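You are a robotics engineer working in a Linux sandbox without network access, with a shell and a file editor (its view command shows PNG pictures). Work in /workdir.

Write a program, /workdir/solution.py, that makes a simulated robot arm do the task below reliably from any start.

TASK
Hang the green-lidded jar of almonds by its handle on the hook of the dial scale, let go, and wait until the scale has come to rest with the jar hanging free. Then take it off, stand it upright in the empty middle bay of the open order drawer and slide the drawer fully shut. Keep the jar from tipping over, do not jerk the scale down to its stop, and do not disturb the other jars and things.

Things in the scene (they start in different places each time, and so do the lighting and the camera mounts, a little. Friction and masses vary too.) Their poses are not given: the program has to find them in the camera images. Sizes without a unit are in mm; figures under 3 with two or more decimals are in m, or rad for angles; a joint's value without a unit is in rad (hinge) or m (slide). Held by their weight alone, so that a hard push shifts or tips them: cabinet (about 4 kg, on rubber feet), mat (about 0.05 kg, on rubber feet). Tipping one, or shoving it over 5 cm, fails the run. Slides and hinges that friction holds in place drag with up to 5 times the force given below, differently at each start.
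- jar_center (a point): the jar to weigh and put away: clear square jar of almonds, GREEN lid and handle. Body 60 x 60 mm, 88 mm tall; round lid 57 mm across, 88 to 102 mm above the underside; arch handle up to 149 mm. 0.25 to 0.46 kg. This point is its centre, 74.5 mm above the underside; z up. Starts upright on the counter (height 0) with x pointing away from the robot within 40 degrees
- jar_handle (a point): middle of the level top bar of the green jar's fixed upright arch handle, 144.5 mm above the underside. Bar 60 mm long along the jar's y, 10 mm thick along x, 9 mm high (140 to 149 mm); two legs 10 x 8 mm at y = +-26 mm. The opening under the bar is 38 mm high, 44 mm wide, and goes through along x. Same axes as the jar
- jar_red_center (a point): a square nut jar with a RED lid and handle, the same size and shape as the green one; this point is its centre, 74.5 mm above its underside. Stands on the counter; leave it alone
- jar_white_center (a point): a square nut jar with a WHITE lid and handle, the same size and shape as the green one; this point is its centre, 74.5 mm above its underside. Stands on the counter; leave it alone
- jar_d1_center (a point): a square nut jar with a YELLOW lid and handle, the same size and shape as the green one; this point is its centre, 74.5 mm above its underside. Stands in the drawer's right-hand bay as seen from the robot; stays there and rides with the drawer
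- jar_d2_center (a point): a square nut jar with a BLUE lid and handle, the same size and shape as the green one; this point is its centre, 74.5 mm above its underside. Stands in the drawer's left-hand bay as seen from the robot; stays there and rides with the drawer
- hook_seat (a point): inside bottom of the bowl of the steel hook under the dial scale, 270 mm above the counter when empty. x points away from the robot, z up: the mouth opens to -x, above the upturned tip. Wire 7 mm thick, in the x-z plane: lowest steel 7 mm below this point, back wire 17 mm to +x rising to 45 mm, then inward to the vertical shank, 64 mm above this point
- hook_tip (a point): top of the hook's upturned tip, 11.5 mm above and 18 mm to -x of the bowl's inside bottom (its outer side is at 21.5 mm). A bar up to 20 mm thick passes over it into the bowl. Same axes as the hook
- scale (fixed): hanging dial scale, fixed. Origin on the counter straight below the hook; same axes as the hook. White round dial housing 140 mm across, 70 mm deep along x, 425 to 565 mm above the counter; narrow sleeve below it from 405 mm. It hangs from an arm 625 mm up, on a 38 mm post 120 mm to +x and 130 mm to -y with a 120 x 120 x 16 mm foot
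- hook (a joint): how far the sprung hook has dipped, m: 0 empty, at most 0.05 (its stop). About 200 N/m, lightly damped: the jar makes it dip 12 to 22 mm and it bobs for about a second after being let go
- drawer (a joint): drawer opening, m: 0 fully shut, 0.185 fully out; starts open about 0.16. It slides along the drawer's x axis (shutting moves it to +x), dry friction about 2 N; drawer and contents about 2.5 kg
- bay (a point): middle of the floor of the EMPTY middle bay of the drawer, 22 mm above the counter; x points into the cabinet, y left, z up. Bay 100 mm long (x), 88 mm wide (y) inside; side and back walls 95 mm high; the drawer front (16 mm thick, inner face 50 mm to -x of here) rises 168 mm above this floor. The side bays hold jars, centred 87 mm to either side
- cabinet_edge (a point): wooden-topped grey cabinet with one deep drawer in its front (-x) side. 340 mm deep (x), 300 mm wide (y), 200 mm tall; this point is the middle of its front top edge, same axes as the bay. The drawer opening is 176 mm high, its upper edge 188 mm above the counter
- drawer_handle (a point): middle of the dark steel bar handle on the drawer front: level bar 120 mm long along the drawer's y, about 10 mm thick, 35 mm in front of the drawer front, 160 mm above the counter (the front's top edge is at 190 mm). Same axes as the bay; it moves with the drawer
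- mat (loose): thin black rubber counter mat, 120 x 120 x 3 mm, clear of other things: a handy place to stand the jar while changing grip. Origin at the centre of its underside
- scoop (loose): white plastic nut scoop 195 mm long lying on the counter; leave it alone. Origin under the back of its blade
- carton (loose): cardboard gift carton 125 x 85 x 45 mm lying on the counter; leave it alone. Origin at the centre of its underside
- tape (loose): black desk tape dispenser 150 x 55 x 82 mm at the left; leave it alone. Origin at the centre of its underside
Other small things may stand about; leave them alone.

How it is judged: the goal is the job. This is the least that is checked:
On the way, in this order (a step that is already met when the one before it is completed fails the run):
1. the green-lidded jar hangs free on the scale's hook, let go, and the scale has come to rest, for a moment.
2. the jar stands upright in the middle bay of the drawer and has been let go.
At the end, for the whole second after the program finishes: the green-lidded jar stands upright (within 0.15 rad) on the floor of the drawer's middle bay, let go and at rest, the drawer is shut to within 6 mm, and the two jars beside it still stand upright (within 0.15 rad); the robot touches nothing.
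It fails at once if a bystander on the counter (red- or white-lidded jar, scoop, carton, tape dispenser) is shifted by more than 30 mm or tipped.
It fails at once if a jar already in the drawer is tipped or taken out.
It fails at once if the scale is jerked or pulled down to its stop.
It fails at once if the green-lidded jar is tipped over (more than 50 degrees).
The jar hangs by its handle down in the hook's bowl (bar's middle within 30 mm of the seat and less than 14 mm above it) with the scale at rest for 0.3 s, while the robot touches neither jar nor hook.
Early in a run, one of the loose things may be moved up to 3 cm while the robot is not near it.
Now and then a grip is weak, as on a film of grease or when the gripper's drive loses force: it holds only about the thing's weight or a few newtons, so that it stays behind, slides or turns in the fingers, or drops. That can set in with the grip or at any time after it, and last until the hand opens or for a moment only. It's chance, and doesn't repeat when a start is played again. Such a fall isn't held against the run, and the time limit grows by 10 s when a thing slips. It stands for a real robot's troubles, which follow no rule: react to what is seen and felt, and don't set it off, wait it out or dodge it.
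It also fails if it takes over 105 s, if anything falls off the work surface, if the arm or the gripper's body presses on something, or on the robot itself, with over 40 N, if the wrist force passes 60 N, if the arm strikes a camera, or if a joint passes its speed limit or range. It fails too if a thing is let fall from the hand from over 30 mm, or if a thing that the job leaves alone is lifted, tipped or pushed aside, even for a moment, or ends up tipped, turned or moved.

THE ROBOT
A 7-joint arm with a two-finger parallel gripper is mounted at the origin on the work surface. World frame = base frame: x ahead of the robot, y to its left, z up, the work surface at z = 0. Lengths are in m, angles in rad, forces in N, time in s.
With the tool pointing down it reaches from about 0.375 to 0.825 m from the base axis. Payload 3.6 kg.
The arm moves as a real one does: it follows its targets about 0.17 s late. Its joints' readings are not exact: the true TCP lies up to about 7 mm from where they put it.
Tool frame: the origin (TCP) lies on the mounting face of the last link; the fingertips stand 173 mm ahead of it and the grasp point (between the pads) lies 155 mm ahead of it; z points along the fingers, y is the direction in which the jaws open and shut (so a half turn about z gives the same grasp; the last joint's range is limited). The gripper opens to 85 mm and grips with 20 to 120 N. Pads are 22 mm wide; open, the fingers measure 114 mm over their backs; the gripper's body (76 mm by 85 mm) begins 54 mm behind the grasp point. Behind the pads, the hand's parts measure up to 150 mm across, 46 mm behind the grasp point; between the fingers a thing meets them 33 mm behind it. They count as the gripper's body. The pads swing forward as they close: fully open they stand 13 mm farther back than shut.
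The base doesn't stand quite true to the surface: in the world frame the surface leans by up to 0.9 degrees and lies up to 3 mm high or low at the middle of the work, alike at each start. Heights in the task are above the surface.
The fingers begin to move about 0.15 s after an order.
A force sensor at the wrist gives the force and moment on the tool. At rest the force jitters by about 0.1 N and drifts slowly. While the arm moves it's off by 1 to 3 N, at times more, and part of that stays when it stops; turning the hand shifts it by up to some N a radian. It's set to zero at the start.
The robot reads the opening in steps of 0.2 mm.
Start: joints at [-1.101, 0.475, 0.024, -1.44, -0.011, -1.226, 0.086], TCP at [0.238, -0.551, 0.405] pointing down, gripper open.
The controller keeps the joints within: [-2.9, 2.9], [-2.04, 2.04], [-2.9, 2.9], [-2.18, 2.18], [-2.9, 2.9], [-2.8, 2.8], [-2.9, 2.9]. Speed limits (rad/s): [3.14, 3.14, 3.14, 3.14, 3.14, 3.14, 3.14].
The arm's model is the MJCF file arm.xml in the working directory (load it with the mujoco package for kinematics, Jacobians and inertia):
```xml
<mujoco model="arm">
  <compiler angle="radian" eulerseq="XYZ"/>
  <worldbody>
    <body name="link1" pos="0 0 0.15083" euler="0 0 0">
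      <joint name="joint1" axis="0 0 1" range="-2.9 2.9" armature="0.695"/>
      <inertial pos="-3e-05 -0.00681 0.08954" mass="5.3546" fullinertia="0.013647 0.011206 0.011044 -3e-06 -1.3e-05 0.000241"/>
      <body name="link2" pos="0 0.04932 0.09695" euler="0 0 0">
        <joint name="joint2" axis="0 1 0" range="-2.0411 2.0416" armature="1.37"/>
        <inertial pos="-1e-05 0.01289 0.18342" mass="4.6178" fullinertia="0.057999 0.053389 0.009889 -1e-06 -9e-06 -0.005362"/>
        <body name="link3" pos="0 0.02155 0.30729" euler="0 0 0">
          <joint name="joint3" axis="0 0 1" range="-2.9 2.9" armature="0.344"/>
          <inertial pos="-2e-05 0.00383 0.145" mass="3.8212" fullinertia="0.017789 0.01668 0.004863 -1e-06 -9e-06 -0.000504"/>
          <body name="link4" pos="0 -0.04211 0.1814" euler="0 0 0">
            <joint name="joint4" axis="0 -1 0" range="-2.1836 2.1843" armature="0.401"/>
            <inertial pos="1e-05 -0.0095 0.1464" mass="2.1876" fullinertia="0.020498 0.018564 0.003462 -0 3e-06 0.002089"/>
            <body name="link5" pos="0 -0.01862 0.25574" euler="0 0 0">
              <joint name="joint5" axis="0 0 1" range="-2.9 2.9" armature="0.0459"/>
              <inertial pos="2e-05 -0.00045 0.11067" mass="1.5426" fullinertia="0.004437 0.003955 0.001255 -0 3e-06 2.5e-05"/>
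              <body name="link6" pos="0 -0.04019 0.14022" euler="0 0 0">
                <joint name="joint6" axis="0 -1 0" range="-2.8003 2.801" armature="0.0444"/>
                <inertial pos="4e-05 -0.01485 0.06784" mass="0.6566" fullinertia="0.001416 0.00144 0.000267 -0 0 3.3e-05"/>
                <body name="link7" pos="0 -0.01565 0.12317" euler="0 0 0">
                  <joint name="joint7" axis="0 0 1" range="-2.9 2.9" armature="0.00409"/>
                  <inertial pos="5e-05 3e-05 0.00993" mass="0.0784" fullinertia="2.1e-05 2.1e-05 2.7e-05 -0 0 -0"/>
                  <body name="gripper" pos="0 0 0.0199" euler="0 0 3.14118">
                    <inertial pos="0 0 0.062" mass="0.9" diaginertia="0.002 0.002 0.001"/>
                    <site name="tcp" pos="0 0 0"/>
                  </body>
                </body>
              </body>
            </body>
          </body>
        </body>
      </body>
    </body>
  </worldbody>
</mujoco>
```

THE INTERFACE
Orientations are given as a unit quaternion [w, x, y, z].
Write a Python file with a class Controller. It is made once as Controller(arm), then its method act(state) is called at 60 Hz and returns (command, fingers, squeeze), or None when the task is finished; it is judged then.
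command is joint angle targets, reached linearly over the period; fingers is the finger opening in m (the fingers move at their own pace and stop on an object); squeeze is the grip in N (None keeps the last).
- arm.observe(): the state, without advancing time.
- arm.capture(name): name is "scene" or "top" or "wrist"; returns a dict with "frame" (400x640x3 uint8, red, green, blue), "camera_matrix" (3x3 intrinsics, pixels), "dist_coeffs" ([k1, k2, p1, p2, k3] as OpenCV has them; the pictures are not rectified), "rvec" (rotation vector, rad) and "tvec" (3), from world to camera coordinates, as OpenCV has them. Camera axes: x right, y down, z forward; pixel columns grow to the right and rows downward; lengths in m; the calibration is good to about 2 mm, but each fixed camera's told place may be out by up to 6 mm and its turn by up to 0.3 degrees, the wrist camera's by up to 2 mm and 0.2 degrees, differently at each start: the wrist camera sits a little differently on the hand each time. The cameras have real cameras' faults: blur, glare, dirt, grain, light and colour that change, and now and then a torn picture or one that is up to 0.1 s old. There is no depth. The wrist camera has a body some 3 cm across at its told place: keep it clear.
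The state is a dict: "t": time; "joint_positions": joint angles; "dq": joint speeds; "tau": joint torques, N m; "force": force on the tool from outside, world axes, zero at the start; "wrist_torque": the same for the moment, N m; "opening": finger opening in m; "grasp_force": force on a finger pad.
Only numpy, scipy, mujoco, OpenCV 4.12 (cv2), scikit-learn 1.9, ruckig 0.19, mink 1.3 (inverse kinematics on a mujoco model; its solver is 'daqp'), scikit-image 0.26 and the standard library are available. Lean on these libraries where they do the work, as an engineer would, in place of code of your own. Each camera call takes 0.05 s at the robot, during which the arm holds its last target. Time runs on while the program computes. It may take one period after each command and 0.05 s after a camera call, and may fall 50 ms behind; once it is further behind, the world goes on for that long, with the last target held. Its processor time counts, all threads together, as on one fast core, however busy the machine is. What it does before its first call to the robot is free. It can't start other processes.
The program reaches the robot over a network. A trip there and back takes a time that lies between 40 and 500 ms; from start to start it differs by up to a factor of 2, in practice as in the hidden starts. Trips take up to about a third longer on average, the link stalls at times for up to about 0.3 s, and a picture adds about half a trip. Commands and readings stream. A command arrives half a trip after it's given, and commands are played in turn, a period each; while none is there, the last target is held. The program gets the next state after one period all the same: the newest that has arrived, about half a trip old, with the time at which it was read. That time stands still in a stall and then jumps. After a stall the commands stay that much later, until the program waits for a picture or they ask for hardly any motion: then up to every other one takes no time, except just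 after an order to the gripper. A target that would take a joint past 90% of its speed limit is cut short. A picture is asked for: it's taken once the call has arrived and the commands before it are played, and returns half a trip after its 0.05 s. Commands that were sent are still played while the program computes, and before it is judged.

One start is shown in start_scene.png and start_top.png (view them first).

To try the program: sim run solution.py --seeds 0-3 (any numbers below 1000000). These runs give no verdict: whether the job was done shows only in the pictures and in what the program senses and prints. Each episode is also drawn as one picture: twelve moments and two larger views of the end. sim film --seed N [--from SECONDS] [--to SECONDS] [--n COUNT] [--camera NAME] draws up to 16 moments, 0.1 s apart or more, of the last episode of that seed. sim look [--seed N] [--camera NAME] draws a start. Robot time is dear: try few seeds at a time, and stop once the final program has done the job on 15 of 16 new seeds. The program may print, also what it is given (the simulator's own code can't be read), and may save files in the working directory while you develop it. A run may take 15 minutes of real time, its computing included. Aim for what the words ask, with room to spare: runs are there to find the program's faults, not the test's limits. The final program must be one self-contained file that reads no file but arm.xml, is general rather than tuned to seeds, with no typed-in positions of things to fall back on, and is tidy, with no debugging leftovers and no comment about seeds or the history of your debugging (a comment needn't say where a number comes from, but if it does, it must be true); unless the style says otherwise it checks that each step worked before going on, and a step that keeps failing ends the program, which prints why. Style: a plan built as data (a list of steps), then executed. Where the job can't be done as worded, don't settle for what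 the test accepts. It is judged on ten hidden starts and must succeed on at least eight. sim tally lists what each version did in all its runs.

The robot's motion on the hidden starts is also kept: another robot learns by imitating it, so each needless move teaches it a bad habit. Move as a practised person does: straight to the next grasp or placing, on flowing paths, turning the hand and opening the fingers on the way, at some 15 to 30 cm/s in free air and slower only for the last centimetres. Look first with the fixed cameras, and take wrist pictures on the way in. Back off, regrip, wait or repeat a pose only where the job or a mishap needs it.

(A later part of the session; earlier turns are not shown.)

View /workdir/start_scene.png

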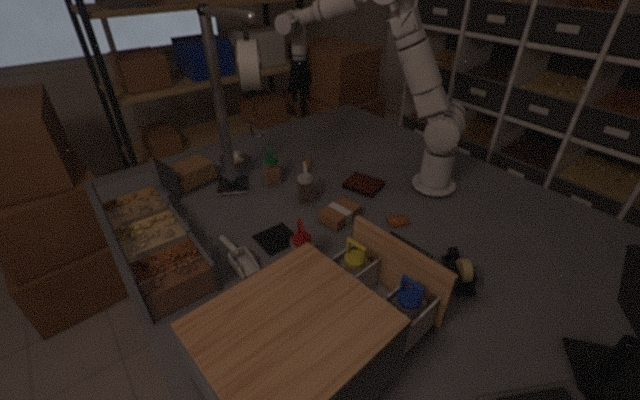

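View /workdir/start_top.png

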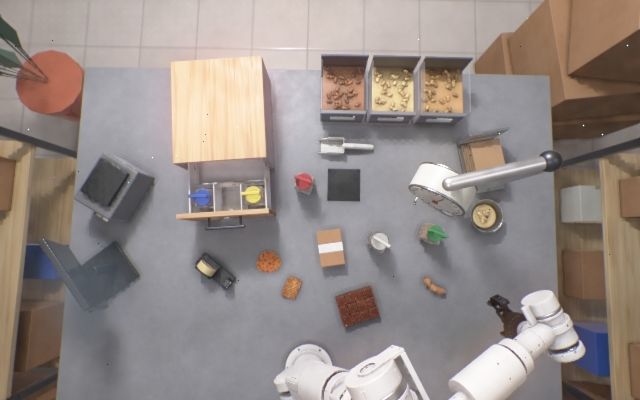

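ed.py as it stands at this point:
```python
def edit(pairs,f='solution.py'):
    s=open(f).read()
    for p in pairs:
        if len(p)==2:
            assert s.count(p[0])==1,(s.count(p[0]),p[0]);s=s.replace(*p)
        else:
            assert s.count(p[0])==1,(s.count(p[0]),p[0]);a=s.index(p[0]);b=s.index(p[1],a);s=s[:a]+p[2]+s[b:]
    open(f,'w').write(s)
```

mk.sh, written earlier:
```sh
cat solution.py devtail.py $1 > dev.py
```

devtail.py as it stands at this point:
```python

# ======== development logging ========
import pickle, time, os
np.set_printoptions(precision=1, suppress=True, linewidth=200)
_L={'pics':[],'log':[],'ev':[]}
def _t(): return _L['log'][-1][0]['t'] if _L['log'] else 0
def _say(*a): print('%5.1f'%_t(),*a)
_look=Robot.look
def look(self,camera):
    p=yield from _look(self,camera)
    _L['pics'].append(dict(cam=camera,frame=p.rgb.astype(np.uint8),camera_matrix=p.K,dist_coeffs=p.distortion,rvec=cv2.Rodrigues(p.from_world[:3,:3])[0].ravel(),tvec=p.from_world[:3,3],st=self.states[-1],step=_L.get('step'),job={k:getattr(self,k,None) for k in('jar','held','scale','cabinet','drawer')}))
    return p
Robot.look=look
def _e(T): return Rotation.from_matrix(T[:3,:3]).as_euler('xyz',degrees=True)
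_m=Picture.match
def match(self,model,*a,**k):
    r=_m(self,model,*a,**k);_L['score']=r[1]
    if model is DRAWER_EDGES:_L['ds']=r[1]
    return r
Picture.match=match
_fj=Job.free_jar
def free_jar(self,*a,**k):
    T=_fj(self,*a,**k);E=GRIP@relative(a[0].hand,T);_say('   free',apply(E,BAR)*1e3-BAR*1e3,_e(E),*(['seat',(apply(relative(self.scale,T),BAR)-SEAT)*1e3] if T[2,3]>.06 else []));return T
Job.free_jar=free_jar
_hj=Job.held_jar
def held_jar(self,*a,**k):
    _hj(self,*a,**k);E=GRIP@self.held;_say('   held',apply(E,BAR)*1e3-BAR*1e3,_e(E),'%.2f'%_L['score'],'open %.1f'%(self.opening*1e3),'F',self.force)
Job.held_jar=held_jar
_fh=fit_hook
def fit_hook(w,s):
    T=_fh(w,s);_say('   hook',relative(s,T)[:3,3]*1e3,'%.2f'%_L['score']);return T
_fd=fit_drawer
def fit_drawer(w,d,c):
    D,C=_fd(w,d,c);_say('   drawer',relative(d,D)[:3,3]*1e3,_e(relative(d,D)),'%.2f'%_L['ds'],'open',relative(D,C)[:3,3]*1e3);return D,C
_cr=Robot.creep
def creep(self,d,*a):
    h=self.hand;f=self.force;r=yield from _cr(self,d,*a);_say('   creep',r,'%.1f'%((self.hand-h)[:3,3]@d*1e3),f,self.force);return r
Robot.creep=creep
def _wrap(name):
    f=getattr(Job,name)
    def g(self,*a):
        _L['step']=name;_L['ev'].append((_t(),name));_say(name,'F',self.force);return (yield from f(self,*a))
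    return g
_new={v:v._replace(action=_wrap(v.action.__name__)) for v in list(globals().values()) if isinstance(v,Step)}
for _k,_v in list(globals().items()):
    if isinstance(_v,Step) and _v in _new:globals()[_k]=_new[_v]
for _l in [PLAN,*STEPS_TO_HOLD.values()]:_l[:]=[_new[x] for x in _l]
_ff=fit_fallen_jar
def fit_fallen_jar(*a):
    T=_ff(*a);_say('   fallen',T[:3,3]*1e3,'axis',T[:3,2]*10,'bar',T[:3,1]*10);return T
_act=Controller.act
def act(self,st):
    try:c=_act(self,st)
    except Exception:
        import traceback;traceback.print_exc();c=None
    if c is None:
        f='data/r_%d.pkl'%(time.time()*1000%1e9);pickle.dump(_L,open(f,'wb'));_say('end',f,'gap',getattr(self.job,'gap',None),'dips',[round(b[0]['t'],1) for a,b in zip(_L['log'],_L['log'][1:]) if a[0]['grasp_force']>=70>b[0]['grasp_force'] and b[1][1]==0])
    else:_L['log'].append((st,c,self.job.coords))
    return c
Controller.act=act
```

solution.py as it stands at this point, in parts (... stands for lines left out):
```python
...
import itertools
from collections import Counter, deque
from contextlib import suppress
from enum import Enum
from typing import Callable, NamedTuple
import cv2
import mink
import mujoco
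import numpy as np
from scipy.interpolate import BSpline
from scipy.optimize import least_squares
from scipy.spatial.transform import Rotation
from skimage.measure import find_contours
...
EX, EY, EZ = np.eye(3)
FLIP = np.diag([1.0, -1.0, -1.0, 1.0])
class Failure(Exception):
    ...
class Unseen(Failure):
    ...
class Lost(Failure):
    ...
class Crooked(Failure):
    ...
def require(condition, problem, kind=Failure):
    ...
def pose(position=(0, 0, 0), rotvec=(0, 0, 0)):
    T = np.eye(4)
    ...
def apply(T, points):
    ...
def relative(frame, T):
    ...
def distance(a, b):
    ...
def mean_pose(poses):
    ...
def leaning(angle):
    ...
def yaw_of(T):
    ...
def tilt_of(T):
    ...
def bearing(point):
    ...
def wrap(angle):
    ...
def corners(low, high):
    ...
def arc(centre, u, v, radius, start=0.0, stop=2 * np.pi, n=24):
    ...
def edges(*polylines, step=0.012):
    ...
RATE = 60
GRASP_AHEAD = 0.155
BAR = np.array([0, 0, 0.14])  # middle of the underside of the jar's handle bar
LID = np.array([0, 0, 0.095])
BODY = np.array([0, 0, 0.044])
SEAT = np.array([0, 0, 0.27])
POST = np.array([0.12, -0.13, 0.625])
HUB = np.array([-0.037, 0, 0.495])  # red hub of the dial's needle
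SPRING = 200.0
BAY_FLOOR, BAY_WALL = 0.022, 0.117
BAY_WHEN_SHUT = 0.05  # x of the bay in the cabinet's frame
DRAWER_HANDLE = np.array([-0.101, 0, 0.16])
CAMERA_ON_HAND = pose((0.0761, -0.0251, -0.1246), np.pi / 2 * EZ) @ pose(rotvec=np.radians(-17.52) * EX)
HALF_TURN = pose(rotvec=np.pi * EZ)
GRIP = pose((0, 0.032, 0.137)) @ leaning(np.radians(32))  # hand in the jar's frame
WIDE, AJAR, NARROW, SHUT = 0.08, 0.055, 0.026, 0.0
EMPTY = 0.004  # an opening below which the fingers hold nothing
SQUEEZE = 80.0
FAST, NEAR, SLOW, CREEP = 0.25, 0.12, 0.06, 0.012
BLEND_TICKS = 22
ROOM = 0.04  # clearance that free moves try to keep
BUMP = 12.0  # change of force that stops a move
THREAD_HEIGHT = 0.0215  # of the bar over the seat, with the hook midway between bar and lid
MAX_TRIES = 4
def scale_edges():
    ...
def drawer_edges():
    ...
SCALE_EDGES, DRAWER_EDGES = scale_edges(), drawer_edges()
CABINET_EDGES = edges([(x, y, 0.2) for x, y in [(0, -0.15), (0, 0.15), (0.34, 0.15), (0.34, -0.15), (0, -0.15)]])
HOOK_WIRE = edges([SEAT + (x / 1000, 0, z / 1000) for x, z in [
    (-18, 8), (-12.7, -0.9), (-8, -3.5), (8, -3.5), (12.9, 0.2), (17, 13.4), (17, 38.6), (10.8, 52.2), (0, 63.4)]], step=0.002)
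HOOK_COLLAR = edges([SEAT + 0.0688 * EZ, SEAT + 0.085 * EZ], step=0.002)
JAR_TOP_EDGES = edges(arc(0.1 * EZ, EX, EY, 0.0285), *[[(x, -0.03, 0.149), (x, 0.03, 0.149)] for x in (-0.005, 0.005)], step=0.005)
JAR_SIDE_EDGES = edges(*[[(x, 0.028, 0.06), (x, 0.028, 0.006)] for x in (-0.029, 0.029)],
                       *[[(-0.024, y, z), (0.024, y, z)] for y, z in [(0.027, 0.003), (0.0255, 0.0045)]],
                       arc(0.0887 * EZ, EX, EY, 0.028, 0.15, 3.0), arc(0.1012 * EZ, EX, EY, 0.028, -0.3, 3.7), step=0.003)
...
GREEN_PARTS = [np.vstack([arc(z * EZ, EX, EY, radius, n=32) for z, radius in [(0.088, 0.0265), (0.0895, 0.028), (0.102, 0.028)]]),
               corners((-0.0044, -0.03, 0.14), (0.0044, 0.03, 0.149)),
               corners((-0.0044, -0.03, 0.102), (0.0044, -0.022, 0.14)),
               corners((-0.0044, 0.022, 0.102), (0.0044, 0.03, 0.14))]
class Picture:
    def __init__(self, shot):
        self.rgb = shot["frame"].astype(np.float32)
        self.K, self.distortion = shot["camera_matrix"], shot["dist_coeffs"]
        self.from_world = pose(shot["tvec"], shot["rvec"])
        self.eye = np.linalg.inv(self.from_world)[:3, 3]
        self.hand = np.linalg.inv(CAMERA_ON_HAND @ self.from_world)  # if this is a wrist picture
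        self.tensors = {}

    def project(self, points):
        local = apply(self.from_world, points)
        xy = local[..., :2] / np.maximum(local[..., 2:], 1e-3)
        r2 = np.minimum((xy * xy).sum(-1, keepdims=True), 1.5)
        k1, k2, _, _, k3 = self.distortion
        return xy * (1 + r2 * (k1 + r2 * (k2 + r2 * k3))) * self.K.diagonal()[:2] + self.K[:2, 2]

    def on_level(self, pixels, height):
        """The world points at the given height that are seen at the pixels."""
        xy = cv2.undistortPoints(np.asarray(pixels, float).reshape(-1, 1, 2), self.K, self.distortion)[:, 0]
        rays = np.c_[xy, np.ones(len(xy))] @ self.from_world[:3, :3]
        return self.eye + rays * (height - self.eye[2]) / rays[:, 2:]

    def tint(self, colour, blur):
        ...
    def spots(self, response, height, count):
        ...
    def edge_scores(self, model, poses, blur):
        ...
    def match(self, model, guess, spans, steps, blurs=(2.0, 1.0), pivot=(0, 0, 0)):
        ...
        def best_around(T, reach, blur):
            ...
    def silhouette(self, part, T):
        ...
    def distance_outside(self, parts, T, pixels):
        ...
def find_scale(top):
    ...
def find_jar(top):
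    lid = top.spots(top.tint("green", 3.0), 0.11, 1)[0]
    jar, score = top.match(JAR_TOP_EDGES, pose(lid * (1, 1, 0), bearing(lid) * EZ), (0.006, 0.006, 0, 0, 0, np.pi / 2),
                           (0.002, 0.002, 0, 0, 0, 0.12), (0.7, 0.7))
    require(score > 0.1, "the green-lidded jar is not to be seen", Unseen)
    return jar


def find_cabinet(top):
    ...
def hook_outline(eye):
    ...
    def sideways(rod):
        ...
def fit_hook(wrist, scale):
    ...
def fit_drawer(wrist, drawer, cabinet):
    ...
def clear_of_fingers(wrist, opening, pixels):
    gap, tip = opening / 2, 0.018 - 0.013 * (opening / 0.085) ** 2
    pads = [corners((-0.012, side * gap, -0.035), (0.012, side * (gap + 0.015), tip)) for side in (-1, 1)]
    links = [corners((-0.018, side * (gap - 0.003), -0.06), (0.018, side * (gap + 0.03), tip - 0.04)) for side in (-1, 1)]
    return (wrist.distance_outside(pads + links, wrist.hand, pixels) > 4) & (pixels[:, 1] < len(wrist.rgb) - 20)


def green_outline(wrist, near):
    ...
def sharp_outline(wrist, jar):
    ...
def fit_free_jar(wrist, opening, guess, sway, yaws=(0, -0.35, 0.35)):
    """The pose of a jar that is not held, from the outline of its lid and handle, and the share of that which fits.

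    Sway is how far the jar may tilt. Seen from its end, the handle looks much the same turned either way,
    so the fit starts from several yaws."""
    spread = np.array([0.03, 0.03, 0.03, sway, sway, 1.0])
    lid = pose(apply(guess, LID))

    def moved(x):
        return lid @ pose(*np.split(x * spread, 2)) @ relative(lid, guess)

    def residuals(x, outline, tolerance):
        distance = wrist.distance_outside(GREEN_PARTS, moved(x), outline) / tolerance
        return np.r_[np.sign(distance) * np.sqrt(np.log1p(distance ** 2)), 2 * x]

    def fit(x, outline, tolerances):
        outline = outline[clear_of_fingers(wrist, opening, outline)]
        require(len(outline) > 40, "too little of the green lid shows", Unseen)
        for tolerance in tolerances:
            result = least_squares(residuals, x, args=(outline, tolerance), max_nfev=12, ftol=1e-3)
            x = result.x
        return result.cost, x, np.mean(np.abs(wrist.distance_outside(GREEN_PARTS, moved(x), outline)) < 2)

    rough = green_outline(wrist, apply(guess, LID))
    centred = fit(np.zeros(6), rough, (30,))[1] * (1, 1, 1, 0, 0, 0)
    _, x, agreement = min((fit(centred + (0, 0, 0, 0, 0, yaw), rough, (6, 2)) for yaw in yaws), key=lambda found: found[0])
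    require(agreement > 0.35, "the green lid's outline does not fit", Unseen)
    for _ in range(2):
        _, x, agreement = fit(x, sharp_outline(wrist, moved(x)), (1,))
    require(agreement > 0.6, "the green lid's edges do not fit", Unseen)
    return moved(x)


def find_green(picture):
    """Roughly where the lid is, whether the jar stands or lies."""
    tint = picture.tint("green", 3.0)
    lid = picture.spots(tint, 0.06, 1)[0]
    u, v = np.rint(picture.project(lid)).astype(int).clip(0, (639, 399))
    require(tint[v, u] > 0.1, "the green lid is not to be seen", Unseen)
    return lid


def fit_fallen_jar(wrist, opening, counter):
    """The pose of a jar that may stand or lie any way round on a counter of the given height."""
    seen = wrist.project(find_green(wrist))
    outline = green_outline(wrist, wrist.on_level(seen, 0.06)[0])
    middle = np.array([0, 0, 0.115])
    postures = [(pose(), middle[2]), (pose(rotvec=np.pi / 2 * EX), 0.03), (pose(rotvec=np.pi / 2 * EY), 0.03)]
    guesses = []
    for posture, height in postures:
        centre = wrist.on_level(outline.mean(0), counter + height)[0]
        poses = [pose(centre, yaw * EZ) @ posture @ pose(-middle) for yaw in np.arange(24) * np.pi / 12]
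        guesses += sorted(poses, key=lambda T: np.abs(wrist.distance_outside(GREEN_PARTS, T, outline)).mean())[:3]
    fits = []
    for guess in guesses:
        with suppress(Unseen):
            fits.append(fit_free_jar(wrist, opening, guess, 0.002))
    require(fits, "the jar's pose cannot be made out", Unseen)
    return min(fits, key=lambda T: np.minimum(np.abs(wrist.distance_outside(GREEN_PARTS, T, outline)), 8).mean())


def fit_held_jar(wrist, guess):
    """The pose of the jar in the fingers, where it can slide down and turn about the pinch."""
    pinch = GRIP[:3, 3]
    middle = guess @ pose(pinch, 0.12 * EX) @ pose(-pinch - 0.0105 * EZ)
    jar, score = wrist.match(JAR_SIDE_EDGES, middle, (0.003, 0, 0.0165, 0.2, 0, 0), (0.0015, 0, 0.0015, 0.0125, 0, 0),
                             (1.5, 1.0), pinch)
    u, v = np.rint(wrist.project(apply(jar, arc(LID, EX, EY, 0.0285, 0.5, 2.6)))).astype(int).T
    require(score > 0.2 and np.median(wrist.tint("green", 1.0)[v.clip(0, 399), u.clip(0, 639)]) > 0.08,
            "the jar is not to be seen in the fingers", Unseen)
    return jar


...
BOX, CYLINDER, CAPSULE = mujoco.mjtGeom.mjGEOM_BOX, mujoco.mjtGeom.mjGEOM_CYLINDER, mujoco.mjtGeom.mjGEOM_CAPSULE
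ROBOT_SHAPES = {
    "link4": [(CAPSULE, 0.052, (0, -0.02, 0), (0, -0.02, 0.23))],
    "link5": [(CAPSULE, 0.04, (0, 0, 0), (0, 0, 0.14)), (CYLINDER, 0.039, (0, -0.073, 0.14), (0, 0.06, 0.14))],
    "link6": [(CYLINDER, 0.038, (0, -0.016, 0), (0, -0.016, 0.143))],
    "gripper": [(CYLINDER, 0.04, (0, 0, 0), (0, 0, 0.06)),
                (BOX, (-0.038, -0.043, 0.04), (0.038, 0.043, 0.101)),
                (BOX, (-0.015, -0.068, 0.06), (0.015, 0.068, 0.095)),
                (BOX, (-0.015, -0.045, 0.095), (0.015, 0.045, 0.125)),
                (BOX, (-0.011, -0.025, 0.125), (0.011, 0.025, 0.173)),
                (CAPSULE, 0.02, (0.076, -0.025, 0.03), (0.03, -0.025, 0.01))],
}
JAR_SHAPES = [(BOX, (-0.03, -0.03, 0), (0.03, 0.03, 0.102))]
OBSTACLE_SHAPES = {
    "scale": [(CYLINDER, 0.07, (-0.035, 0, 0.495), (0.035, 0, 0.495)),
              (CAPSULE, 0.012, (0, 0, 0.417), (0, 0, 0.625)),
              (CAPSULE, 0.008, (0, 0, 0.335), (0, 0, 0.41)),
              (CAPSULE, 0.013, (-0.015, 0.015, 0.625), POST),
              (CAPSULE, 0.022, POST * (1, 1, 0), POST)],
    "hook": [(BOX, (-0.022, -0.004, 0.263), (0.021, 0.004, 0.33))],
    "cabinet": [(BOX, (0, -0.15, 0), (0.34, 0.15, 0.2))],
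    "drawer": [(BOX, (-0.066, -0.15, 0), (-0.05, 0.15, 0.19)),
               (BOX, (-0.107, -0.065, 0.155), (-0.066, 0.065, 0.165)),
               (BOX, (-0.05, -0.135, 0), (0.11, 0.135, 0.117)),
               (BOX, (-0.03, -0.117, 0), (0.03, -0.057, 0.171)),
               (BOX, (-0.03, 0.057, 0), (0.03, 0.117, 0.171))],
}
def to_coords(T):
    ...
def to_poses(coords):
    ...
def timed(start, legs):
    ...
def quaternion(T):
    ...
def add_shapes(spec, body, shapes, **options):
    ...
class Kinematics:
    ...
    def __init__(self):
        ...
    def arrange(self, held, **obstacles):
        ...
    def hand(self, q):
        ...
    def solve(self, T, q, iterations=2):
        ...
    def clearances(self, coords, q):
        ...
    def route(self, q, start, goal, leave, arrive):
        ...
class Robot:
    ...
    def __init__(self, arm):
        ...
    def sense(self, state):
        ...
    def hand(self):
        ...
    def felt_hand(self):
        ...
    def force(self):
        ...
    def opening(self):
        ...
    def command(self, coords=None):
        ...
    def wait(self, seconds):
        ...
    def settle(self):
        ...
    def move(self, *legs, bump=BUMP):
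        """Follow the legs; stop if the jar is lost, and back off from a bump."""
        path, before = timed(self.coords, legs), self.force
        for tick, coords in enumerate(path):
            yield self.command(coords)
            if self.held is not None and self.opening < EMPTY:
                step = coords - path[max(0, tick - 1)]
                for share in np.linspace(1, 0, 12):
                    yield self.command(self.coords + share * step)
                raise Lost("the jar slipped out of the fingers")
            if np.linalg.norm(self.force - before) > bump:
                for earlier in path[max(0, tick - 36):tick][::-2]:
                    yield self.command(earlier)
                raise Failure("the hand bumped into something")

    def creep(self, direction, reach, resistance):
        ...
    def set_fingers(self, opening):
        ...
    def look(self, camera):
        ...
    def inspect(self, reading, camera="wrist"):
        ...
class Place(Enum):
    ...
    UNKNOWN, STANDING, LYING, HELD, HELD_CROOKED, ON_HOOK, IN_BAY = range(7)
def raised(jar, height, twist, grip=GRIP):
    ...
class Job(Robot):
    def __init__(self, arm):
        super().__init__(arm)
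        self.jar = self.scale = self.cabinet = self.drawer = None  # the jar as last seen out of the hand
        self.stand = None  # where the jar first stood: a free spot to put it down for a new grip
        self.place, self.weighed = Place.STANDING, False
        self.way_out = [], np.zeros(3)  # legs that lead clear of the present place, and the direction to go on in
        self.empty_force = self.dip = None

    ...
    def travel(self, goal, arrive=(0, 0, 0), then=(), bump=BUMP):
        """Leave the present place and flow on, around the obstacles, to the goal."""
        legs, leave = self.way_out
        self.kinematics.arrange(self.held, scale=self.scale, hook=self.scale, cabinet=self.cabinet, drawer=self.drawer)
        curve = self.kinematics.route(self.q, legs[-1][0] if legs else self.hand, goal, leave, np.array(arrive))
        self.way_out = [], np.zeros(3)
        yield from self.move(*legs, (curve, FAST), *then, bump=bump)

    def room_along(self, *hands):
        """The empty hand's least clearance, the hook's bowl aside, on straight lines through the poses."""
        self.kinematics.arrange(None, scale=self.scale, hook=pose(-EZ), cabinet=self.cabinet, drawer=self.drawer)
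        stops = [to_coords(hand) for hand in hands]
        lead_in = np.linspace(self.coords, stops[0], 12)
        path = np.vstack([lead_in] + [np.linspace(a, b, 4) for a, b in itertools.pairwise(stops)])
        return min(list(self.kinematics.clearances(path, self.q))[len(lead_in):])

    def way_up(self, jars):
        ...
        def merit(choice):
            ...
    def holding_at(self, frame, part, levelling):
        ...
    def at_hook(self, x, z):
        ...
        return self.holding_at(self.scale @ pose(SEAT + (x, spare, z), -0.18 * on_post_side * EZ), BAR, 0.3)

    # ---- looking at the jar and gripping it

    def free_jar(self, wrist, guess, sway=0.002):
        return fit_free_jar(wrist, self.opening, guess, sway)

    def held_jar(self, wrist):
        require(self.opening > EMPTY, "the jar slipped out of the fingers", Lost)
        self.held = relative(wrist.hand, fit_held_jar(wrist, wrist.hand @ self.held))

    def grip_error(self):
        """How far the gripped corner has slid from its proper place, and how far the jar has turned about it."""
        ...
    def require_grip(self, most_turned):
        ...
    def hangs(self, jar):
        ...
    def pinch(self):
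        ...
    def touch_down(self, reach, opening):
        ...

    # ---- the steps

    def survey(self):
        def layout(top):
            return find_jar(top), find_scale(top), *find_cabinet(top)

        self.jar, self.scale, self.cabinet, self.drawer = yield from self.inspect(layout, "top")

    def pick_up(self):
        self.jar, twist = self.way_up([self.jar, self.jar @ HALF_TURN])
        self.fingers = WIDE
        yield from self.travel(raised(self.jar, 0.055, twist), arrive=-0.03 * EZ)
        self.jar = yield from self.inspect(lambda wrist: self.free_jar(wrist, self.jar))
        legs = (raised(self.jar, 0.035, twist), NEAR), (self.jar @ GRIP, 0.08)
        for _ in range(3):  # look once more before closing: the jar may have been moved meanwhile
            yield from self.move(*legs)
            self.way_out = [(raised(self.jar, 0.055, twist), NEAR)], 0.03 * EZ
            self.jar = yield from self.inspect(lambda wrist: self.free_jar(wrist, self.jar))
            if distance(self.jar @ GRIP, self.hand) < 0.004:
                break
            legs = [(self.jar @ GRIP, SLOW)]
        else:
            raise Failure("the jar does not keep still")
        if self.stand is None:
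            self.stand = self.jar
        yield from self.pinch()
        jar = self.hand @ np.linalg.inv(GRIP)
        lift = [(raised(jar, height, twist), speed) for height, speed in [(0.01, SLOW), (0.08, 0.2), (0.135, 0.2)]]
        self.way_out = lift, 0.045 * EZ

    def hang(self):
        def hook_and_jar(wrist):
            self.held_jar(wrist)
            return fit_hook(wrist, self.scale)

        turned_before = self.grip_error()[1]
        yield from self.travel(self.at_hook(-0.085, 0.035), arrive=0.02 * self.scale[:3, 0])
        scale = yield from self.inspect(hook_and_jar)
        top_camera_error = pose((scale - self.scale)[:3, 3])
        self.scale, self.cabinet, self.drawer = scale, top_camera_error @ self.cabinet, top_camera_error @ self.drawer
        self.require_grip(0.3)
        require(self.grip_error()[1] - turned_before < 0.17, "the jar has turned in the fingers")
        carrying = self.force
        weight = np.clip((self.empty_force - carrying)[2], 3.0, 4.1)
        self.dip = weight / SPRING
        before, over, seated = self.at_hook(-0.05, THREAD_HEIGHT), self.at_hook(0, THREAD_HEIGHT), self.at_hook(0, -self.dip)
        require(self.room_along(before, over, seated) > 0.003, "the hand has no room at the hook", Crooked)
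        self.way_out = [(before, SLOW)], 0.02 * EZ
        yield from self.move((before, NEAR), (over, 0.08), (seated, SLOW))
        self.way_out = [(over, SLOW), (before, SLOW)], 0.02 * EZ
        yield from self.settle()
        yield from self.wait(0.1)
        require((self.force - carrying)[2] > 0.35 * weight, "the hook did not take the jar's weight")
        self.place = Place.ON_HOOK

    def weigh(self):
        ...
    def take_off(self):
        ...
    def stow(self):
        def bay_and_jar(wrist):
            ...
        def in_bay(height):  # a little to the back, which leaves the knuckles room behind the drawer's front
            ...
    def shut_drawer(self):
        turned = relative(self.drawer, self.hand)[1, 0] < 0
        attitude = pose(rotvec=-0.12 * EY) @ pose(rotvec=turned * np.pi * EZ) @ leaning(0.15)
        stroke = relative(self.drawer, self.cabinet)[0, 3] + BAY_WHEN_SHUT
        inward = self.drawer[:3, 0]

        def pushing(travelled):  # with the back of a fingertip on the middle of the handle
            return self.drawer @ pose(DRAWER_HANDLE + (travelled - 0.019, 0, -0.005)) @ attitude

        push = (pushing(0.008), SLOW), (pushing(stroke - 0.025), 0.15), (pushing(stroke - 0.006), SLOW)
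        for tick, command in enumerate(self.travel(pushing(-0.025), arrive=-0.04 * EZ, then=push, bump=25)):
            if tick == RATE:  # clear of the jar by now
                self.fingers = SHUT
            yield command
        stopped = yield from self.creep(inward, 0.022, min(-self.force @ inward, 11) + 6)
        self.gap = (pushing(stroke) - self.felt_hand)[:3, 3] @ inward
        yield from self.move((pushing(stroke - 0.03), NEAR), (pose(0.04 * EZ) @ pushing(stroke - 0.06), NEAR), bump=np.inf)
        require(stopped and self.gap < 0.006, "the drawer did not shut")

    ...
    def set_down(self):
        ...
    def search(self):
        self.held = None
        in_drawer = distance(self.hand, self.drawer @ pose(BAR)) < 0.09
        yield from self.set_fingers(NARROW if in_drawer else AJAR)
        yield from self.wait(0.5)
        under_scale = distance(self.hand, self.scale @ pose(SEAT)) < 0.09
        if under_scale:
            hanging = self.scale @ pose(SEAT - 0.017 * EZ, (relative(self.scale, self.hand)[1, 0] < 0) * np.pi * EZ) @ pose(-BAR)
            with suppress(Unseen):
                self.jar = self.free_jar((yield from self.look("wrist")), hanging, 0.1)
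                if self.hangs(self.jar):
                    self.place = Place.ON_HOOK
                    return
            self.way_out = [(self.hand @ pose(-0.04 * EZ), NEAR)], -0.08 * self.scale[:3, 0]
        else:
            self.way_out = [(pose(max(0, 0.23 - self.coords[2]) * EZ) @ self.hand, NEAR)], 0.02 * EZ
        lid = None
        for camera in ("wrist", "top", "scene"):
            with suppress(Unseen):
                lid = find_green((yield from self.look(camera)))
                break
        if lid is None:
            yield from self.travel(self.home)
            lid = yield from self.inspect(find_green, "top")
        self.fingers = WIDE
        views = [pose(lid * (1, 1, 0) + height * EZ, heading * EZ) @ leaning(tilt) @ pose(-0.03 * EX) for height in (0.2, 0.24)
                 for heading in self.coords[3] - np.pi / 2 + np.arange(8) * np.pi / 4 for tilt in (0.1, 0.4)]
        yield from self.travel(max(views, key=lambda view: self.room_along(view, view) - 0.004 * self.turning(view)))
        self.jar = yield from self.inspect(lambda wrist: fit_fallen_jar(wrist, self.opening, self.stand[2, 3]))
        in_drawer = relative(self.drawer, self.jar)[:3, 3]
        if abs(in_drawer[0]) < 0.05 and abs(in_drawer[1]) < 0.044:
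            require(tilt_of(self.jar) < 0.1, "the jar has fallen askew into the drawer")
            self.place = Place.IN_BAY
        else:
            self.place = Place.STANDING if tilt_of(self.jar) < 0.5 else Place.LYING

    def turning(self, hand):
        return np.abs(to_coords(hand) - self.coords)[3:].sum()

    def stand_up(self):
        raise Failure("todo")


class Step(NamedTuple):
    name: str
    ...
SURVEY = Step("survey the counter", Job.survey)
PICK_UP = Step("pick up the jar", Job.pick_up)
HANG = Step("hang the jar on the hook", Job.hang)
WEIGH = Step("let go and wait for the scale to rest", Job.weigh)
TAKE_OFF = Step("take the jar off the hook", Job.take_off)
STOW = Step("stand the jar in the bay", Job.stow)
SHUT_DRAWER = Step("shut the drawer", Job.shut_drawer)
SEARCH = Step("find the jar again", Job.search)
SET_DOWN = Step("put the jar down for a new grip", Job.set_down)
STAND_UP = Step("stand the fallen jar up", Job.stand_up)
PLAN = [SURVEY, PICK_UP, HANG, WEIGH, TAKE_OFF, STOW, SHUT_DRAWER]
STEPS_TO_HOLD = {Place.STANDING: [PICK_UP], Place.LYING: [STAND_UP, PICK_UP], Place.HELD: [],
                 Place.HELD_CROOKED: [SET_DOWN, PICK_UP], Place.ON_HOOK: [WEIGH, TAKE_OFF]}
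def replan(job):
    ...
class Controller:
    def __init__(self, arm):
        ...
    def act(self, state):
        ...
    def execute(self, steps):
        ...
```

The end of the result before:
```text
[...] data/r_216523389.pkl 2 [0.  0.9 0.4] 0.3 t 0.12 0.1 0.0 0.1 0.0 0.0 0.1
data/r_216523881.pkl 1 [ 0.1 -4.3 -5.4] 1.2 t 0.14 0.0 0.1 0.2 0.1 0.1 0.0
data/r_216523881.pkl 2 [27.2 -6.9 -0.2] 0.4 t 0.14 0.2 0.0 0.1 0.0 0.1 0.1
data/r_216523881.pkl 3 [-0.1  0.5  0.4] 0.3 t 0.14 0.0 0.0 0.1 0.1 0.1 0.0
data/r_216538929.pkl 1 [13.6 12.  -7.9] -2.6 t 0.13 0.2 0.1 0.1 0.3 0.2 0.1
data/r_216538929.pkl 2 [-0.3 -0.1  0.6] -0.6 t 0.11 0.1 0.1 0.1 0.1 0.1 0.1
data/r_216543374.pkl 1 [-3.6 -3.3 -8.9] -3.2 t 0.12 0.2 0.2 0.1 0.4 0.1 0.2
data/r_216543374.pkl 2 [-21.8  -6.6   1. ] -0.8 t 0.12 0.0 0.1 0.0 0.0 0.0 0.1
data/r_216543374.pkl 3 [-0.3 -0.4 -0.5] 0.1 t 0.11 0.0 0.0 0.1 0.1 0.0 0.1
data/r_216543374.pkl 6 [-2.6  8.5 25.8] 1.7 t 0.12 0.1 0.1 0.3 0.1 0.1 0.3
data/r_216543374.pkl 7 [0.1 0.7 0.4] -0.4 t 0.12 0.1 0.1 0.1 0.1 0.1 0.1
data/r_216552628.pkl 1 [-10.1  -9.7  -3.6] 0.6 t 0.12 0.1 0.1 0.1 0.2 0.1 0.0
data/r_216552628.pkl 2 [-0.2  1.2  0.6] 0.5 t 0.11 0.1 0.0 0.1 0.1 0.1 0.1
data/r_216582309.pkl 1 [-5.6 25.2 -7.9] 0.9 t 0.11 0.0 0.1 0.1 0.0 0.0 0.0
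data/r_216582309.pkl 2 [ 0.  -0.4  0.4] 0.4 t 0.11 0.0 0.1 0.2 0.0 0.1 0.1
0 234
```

```bash
cd /workdir && cat > t18.py <<'E'
from solution import *
import solution,pickle,time,glob
np.set_printoptions(precision=1,suppress=True,linewidth=250)
ims=[]
for f in ('216543374','216552628'):
    pics=pickle.load(open(f'data/r_{f}.pkl','rb'))['pics']
    for i,p in enumerate(pics):
        if p.get('step')!='search':continue
        P=Picture(p);ims.append(p['frame']);print(f,i,p['cam'],p['job']['jar'][:3,3]*1e3,P.hand[:3,3]*1e3)
        if p['cam']=='wrist':
          try:t=time.process_time();T=fit_fallen_jar(P,p['st']['opening'],-.006);print(T[:3,3]*1e3,T[:3,2],time.process_time()-t)
          except Unseen as e:print(e)
cv2.imwrite('pics/a.png',np.vstack([np.hstack(ims[:2]),np.hstack(ims[2:4])])[...,::-1])
E
python t18.py
```

View /workdir/pics/a.png

```text
216543374 4 wrist [ 497.2 -434.    -8.4] [ 482.  -462.6  240.7]
[ 496.8 -433.3   -8.7] [-0.  0.  1.] 1.3892724579999998
216543374 5 wrist [ 497.2 -434.    -8.4] [ 531.4 -359.8  252.7]
[ 497.3 -425.6  -32.4] [-0. -0.  1.] 1.55995565
216552628 3 wrist [683.7  34.2  -3. ] [660.1  13.9 215.5]
[684.7  37.3  -4.4] [ 0. -0.  1.] 1.7548646100000003
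216552628 4 wrist [683.7  34.2  -3. ] [747.8 122.7 252.9]
[616.1 150.  -11.3] [ 0.9 -0.5 -0. ] 1.2150562740000002
```

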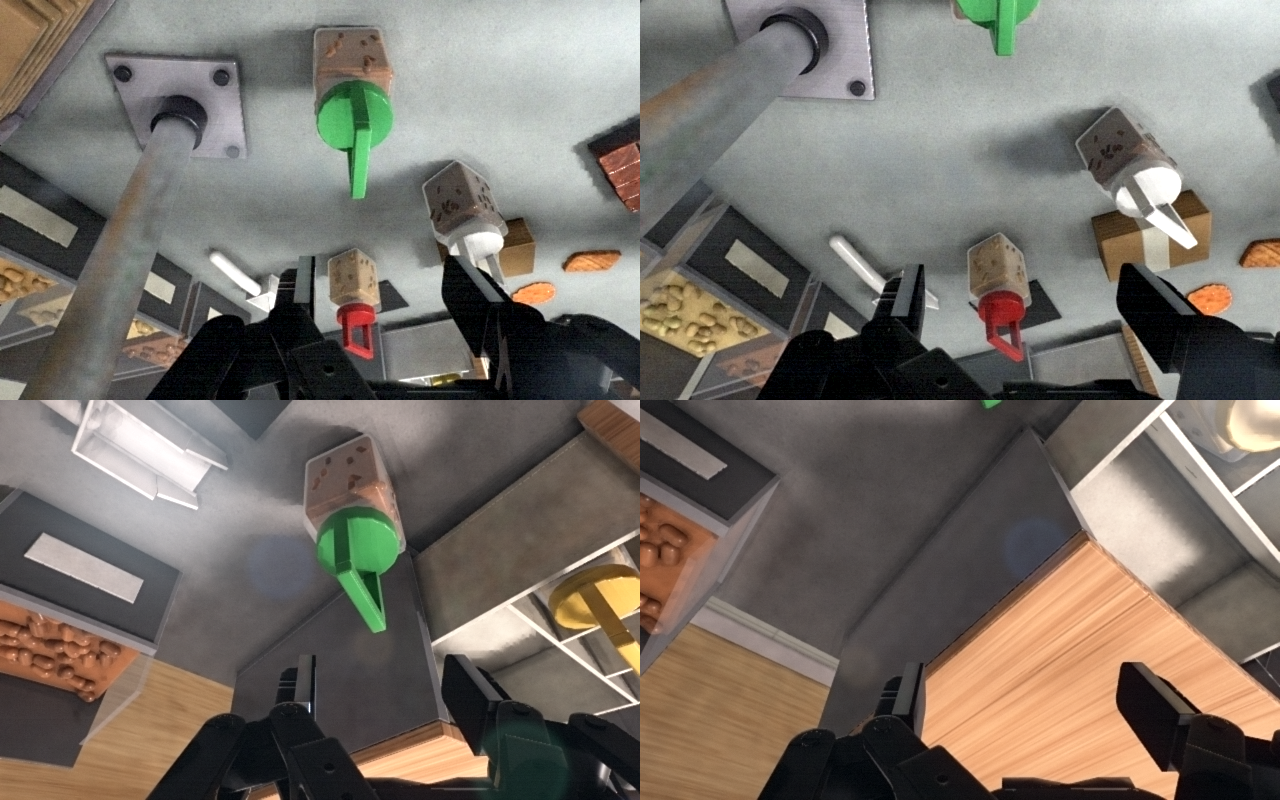

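```bash
cd /workdir && python - <<'E'
from ed import edit
edit([
('''    """The pose of a jar that is not held, from the outline of its lid and handle, and the share of that which fits.
''','''    """The pose of a jar that is not held, from the outline of its lid and handle.
'''),
('def find_green(','def fit_held_jar(','''def find_green(picture):
    """Roughly where the lid is, whether the jar stands or lies."""
    tint = picture.tint("green", 3.0)
    lid = picture.spots(tint, 0.07, 1)[0]
    require(picture.sample(tint, lid[None])[0] > 0.12, "the green lid is not to be seen", Unseen)
    return lid


def fit_fallen_jar(wrist, opening, counter):
    """The pose of a jar that may stand or lie any way round on a counter of the given height."""
    outline = green_outline(wrist, find_green(wrist))
    require(np.all(np.abs(2 * outline / wrist.size - 1) < 0.98), "the green lid is partly out of view", Unseen)
    middle = np.array([0, 0, 0.115])
    postures = [(pose(), middle[2]), (pose(rotvec=np.pi / 2 * EX), 0.03), (pose(rotvec=np.pi / 2 * EY), 0.03)]

    def misfit(jar):
        return np.minimum(np.abs(wrist.distance_outside(GREEN_PARTS, jar, outline)), 10).mean()

    fits = []
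    for posture, height in postures:
        centre = wrist.on_level(outline.mean(0), counter + height)[0]
        guesses = [pose(centre, yaw * EZ) @ posture @ pose(-middle) for yaw in np.arange(24) * np.pi / 12]
        for guess in sorted(guesses, key=misfit)[:3]:
            with suppress(Unseen):
                jar = fit_free_jar(wrist, opening, guess, 0.002, yaws=(0,))
                if -0.015 < apply(jar, middle)[2] - centre[2] < 0.05:
                    fits.append(jar)
    require(fits, "the jar's pose cannot be made out", Unseen)
    return min(fits, key=misfit)


'''),
('''    u, v = np.rint(wrist.project(apply(jar, arc(LID''','''    return jar

''','''    lid_tint = wrist.sample(wrist.tint("green", 1.0), apply(jar, arc(LID, EX, EY, 0.0285, 0.5, 2.6)))
    require(score > 0.15 and np.median(lid_tint) > 0.06, "the jar is not to be seen in the fingers", Unseen)
'''),
('''        self.K, self.distortion =''','''        self.size = np.array(self.rgb.shape[1::-1])
        self.K, self.distortion ='''),
('''    def on_level(self''','''    def sample(self, image, points):
        """The image's values where the world points are seen."""
        columns, rows = np.rint(self.project(points)).astype(int).clip(0, self.size - 1).T
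        return image[rows, columns]

    def on_level(self'''),
('(pixels[:, 1] < len(wrist.rgb) - 20)','(pixels[:, 1] < wrist.size[1] - 20)'),
# job
('''        self.stand = None  # where''','''        self.stand = None  # where'''),
('''self.inspect(layout, "top")
''','''self.inspect(layout, "top")
        self.stand = self.jar
'''),
('''        if self.stand is None:
            self.stand = self.jar
''','''        if not self.picked:
            self.stand, self.picked = self.jar, True
            self.shift_layout(self.jar[2, 3] * EZ)
'''),
('self.place, self.weighed = Place.STANDING, False','self.place, self.picked, self.weighed = Place.STANDING, False, False'),
('''    def room_along(self''','''    def shift_layout(self, shift):
        """Move what the top camera has shown by the error that the wrist camera finds in it."""
        self.scale, self.cabinet, self.drawer = (pose(shift) @ T for T in (self.scale, self.cabinet, self.drawer))

    def room_along(self'''),
('''        yield from self.travel(self.at_hook(-0.085''','''        self.require_grip(0.3)''','''        view = self.holding_at(self.scale @ pose(SEAT + (-0.097, 0, 0.055)), BAR, 0.3)
        yield from self.travel(view, arrive=0.02 * self.scale[:3, 0])
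        scale = yield from self.inspect(hook_and_jar)
        self.shift_layout((scale - self.scale)[:3, 3])
'''),
('yield from self.move((before, NEAR), (over, 0.08), (seated, SLOW))','yield from self.move((before, 0.15), (over, SLOW), (seated, SLOW), bump=8)'),
('''                    yield self.command(earlier)
''','''                    yield self.command(earlier)
                yield from self.wait(0.5)
'''),
('''        lid = None
        for camera in''','''        in_drawer = relative(self.drawer, self.jar)''','''        try:
            self.jar = self.fallen_jar((yield from self.look("wrist")))
        except Unseen:
            yield from self.go_over_lid()
            self.jar = yield from self.inspect(self.fallen_jar)
'''),
('    def turning(self, hand):','    def stand_up','''    def go_over_lid(self):
        """Bring the wrist camera over the lid that the top camera shows, if need be from behind the arm."""
        try:
            lid = find_green((yield from self.look("top")))
        except Unseen:
            yield from self.travel(self.home)
            lid = yield from self.inspect(find_green, "top")
        headings = self.coords[3] - np.pi / 2 + np.arange(8) * np.pi / 4
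        views = [pose(lid, heading * EZ) @ leaning(tilt) @ pose((-0.015, 0, -back))
                 for heading in headings for tilt in (0.1, 0.5) for back in (0.16, 0.2)]
        yield from self.travel(max(views, key=lambda view: self.room_along(view, view) - 0.004 * self.turning(view)))

    def turning(self, hand):
        return np.abs(to_coords(hand) - self.coords)[3:].sum()

'''),
('''    def held_jar(self, wrist):''','''    def fallen_jar(self, wrist):
        return fit_fallen_jar(wrist, self.opening, self.stand[2, 3])

    def held_jar(self, wrist):'''),
('''        self.gap = (pushing''','''        gap = (pushing'''),('self.gap < 0.006','gap < 0.006'),
])
E
sed -i "s/,'gap',getattr(self.job,'gap',None)//" devtail.py
python - <<'E'
from ed import edit
edit([("_say('   creep',r,","_say('   creep',r,*(['gap %.1f'%(1e3*(relative(self.cabinet,self.felt_hand)[0,3]-(BAY_WHEN_SHUT-.12)))] if d[2]==0 else []),")],'/workdir/devtail.py')
E
python t18.py; sh mk.sh; sim run dev.py --seeds 4,9,10,19
```

```text
216543374 4 wrist [ 497.2 -434.    -8.4] [ 482.  -462.6  240.7]
[ 496.7 -433.3   -8.7] [-0.  0.  1.] 0.7150506299999999
216543374 5 wrist [ 497.2 -434.    -8.4] [ 531.4 -359.8  252.7]
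the green lid is partly out of view
216552628 3 wrist [683.7  34.2  -3. ] [660.1  13.9 215.5]
[684.7  37.3  -4.4] [ 0. -0.  1.] 0.5747028220000001
216552628 4 wrist [683.7  34.2  -3. ] [747.8 122.7 252.9]
the green lid is partly out of view
seed 4: ran (31.13 s, 1.38 s of it while the program computed)
  peaks (forces smoothed over 0.04 s; joint_speed as a share of its limit): {'wrist_N': 28.14, 'joint_speed': 0.26}
  printed:
      0.0 survey F [0. 0. 0.]
      0.0 pick_up F [0. 0. 0.]
      1.9    free [ -8.6   0.5 -67.6] [-0.3  0.  -3.5]
      3.5    free [-19.6   2.5   0.1] [-0.   0.1 -1. ]
      4.8    free [-0.3  0.  -0.2] [0.  0.  0.7]
      5.9 hang F [-1.  -0.3  1.7]
    Could not hang the jar on the hook: the jar is not to be seen in the fingers.
      8.1 hang F [ 0.2  0.5 -3.3]
    Could not hang the jar on the hook: the jar is not to be seen in the fingers.
      9.7 set_down F [ 0.2 -0.1 -2.9]
     13.5    creep True 9.5 [-0.3 -0.  -3.2] [-1.  -0.1 -0.5]
     14.3 pick_up F [-0.3  0.3 -0.2]
     15.1    free [  0.1  -1.  -57.3] [0.  0.1 0.3]
     16.4    free [0.1 0.8 0. ] [-0.1  0.1  0.3]
     17.6 hang F [-1.3 -0.3  4.4]
    Could not hang the jar on the hook: the jar is not to be seen in the fingers.
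     19.7 set_down F [ 0.   0.4 -3. ]
     22.6    creep True 0.0 [-1.  -0.9  3.9] [-1.5 -1.3  7.1]
     23.4 pick_up F [-0.6  0.  -0. ]
     24.1    free [  0.5  41.5 -58.8] [0.  0.1 0.4]
     25.8    free [ 1.8  5.3 -0. ] [ 0.1 -0.1 -0. ]
     26.8 hang F [-1.4 -0.1  2.5]
    Could not hang the jar on the hook: the jar is not to be seen in the fingers.
    Giving up after 4 tries.
     29.2 end data/r_217336860.pkl dips [17.9]
seed 9: ran (33.49 s, 1.27 s of it while the program computed)
  peaks (forces smoothed over 0.04 s; joint_speed as a share of its limit): {'wrist_N': 28.33, 'joint_speed': 0.43}
  printed:
      0.0 survey F [0. 0. 0.]
      0.0 pick_up F [0. 0. 0.]
      3.8    free [ -4.9 -13.9 -59. ] [-0.   0.1 28.1]
      5.8    free [0.5 1.5 0.1] [ 0.  -0.   0.7]
      6.9 hang F [-0.9 -0.9  1. ]
     10.2    held [ 0.6  1.1 -2.5] [ 3.1  0.  -0. ] 0.49 open 8.0 F [-0.7 -0.9 -3.5]
     10.2    hook [-4.6  0.4 -1.7] 0.49
     13.3 weigh F [-0.8 -1.3 -1. ]
     14.8    free [ 0.5  1.  -3.3] [ 2.5 -0.1  0.4] seat [  0.2   0.1 -16.4]
     14.8    free [ 0.6  1.  -3.4] [ 2.5 -0.1  0.4] seat [  0.2   0.2 -16.5]
     15.6    free [ 0.6  1.1 -3.3] [3.  0.1 0.5] seat [  0.1   0.  -16.4]
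     15.6 take_off F [-0.8 -0.8 -0.5]
     18.4    held [0.2 0.1 0.4] [-1.4  0.  -0. ] 0.51 open 7.9 F [-1.  -0.8 -3.1]
     18.4 stow F [-1.  -0.8 -3.1]
     22.4    held [0.4 0.1 0.5] [-1.7  0.  -0. ] 0.53 open 7.9 F [-0.5 -0.1 -3.6]
     22.4    drawer [-15.   -1.1   1. ] [0. 0. 1.] 0.51 open [114.1   0.    0. ]
     25.5    creep True 2.3 [-0.7 -0.4 -3.7] [-0.9 -1.  -1.4]
     25.9 shut_drawer F [-0.5  0.2 -0.4]
     30.9    creep True gap 0.9 11.9 [-4.  -1.8  2.2] [-10.3  -4.5   6.3]
    The jar has been weighed and put away, and the drawer is shut.
     32.0 end data/r_217331902.pkl dips [9.0]
seed 10: ran (54.16 s, 2.84 s of it while the program computed)
  peaks (forces smoothed over 0.04 s; joint_speed as a share of its limit): {'wrist_N': 32.8, 'joint_speed': 0.26}
  printed:
      0.0 survey F [0. 0. 0.]
      0.0 pick_up F [0. 0. 0.]
      2.1    free [ -5.4   1.  -67.1] [-0.2 -0.  -3.1]
      3.8    free [0.3 0.6 0.3] [-0.1  0.1 -0.9]
      5.0 hang F [-0.9  0.2  2.5]
      7.5    held [-2.1  1.   0.9] [-0.9  0.  -0. ] 0.55 open 8.3 F [ 0.   0.3 -3.5]
      7.5    hook [3.2 5.7 4.7] 0.46
     10.8 weigh F [-0.2 -0.5  0.1]
     12.4    free [-1.1  1.5  1. ] [-1.2  0.4  0.8] seat [ -0.9  -0.2 -18.9]
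     12.4    free [-1.2  1.4  1.1] [-2.1  0.2  0.7] seat [ -0.8  -0.3 -18.9]
     13.3    free [-1.2  1.4  1. ] [-1.3  0.2  0.8] seat [ -0.8  -0.2 -18.9]
     13.3 take_off F [-0.2 -0.1  0.4]
     15.8    held [-2.1  0.  -5.2] [ 5.  0. -0.] 0.53 open 8.2 F [-0.1 -0.4 -3.2]
     15.8 stow F [-0.1 -0.4 -3.2]
     20.3    held [ -0.4   0.7 -11.5] [12.6  0.   0. ] 0.54 open 8.0 F [-0.1  0.2 -3.7]
     20.3    drawer [-13.8 -19.9 -11. ] [ 0.   0.  -0.5] 0.30 open [117.6   0.    0. ]
    Could not stand the jar in the bay: the jar has slipped in the fingers.
     20.3 set_down F [-0.1  0.2 -3.7]
     26.1    creep True 6.3 [-0.4 -0.1 -3.8] [-0.7 -0.2 -1.5]
     26.9 pick_up F [-0.5 -0.2  0.1]
     27.9    free [ -0.   11.8 -55.7] [ 0.   0.1 -0.3]
     29.5    free [0.3 0.7 0.2] [-0.1  0.  -0.9]
     30.8 stow F [-1.  -0.1  2.9]
    Could not stand the jar in the bay: the jar slipped out of the fingers.
     31.8 search F [-0.2 -0.   0.2]
     33.1    fallen [ 465.7 -440.4  -11.7] axis [-0. -0. 10.] bar [3.8 9.2 0. ]
     33.1 pick_up F [-0.7 -0.2  0.2]
     35.1    free [  0.9   0.4 -55.6] [-0.  -0.1  0.2]
     36.7    free [0.4 0.6 0.2] [-0.1  0.1 -0.8]
     38.0 stow F [-1.2  0.2  3.4]
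     42.5    held [-0.4  0.9  0.5] [-1.3  0.  -0. ] 0.53 open 8.2 F [-0.4  0.4 -3.5]
     42.5    drawer [ 6. 18. 15.] [0.  0.  1.5] 0.43 open [108.4   0.    0. ]
     46.0    creep True 7.5 [-0.2 -0.  -3.8] [-1.1 -0.7 -0.9]
     46.4 shut_drawer F [-0.3 -0.4  0.4]
     51.6    creep True gap 0.2 13.1 [-6.1 -2.   4. ] [-12.3  -4.4   8.1]
    The jar has been weighed and put away, and the drawer is shut.
     52.7 end data/r_217376502.pkl dips [31.0]
seed 19: ran (30.58 s, 1.39 s of it while the program computed)
  peaks (forces smoothed over 0.04 s; joint_speed as a share of its limit): {'wrist_N': 10.0, 'joint_speed': 0.22}
  printed:
      0.0 survey F [0. 0. 0.]
      0.0 pick_up F [0. 0. 0.]
      1.9    free [ -5.1   5.9 -66.2] [ -0.2  -0.  -14.2]
      3.6    free [-0.1  0.7 -0.6] [-0.1  0.  -0.5]
      4.7 hang F [-0.9  0.2  2.4]
    Could not hang the jar on the hook: the jar is not to be seen in the fingers.
      6.9 hang F [ 0.1  0.6 -4. ]
    Could not hang the jar on the hook: the jar is not to be seen in the fingers.
      8.4 set_down F [-0.  -0.4 -3.6]
     12.3    creep True 9.5 [-0.1 -0.  -3.6] [-0.6 -0.5 -1.2]
     13.0 pick_up F [-0.3  0.1 -0.2]
     13.8    free [ -0.9   0.1 -56.3] [ 0.   0.1 -0.3]
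     15.2    free [ 0.2  0.2 -0.7] [-0.   0.1 -0.1]
     16.3 hang F [-1.1 -0.   2.1]
    Could not hang the jar on the hook: the jar is not to be seen in the fingers.
     18.5 set_down F [ 0.4  0.4 -3.9]
     22.4    creep True 9.5 [-0.2 -0.5 -3.9] [-0.7 -0.4 -1.3]
     23.1 pick_up F [-0.2 -0.1 -0.1]
     23.9    free [ -0.7   0.  -56.5] [ 0.   0.1 -0. ]
     25.2    free [ 0.1 -0.6 -1.2] [-0.   0.  -0.1]
     26.4 hang F [-1.1 -0.3  2.5]
    Could not hang the jar on the hook: the jar is not to be seen in the fingers.
    Giving up after 4 tries.
     28.6 end data/r_217331191.pkl dips []
seed 4 drawn, picture: /workdir/pics/film_50_4.png
seed 9 drawn, picture: /workdir/pics/film_50_9.png
seed 10 drawn, picture: /workdir/pics/film_50_10.png
seed 19 drawn, picture: /workdir/pics/film_50_19.png
4 run
```

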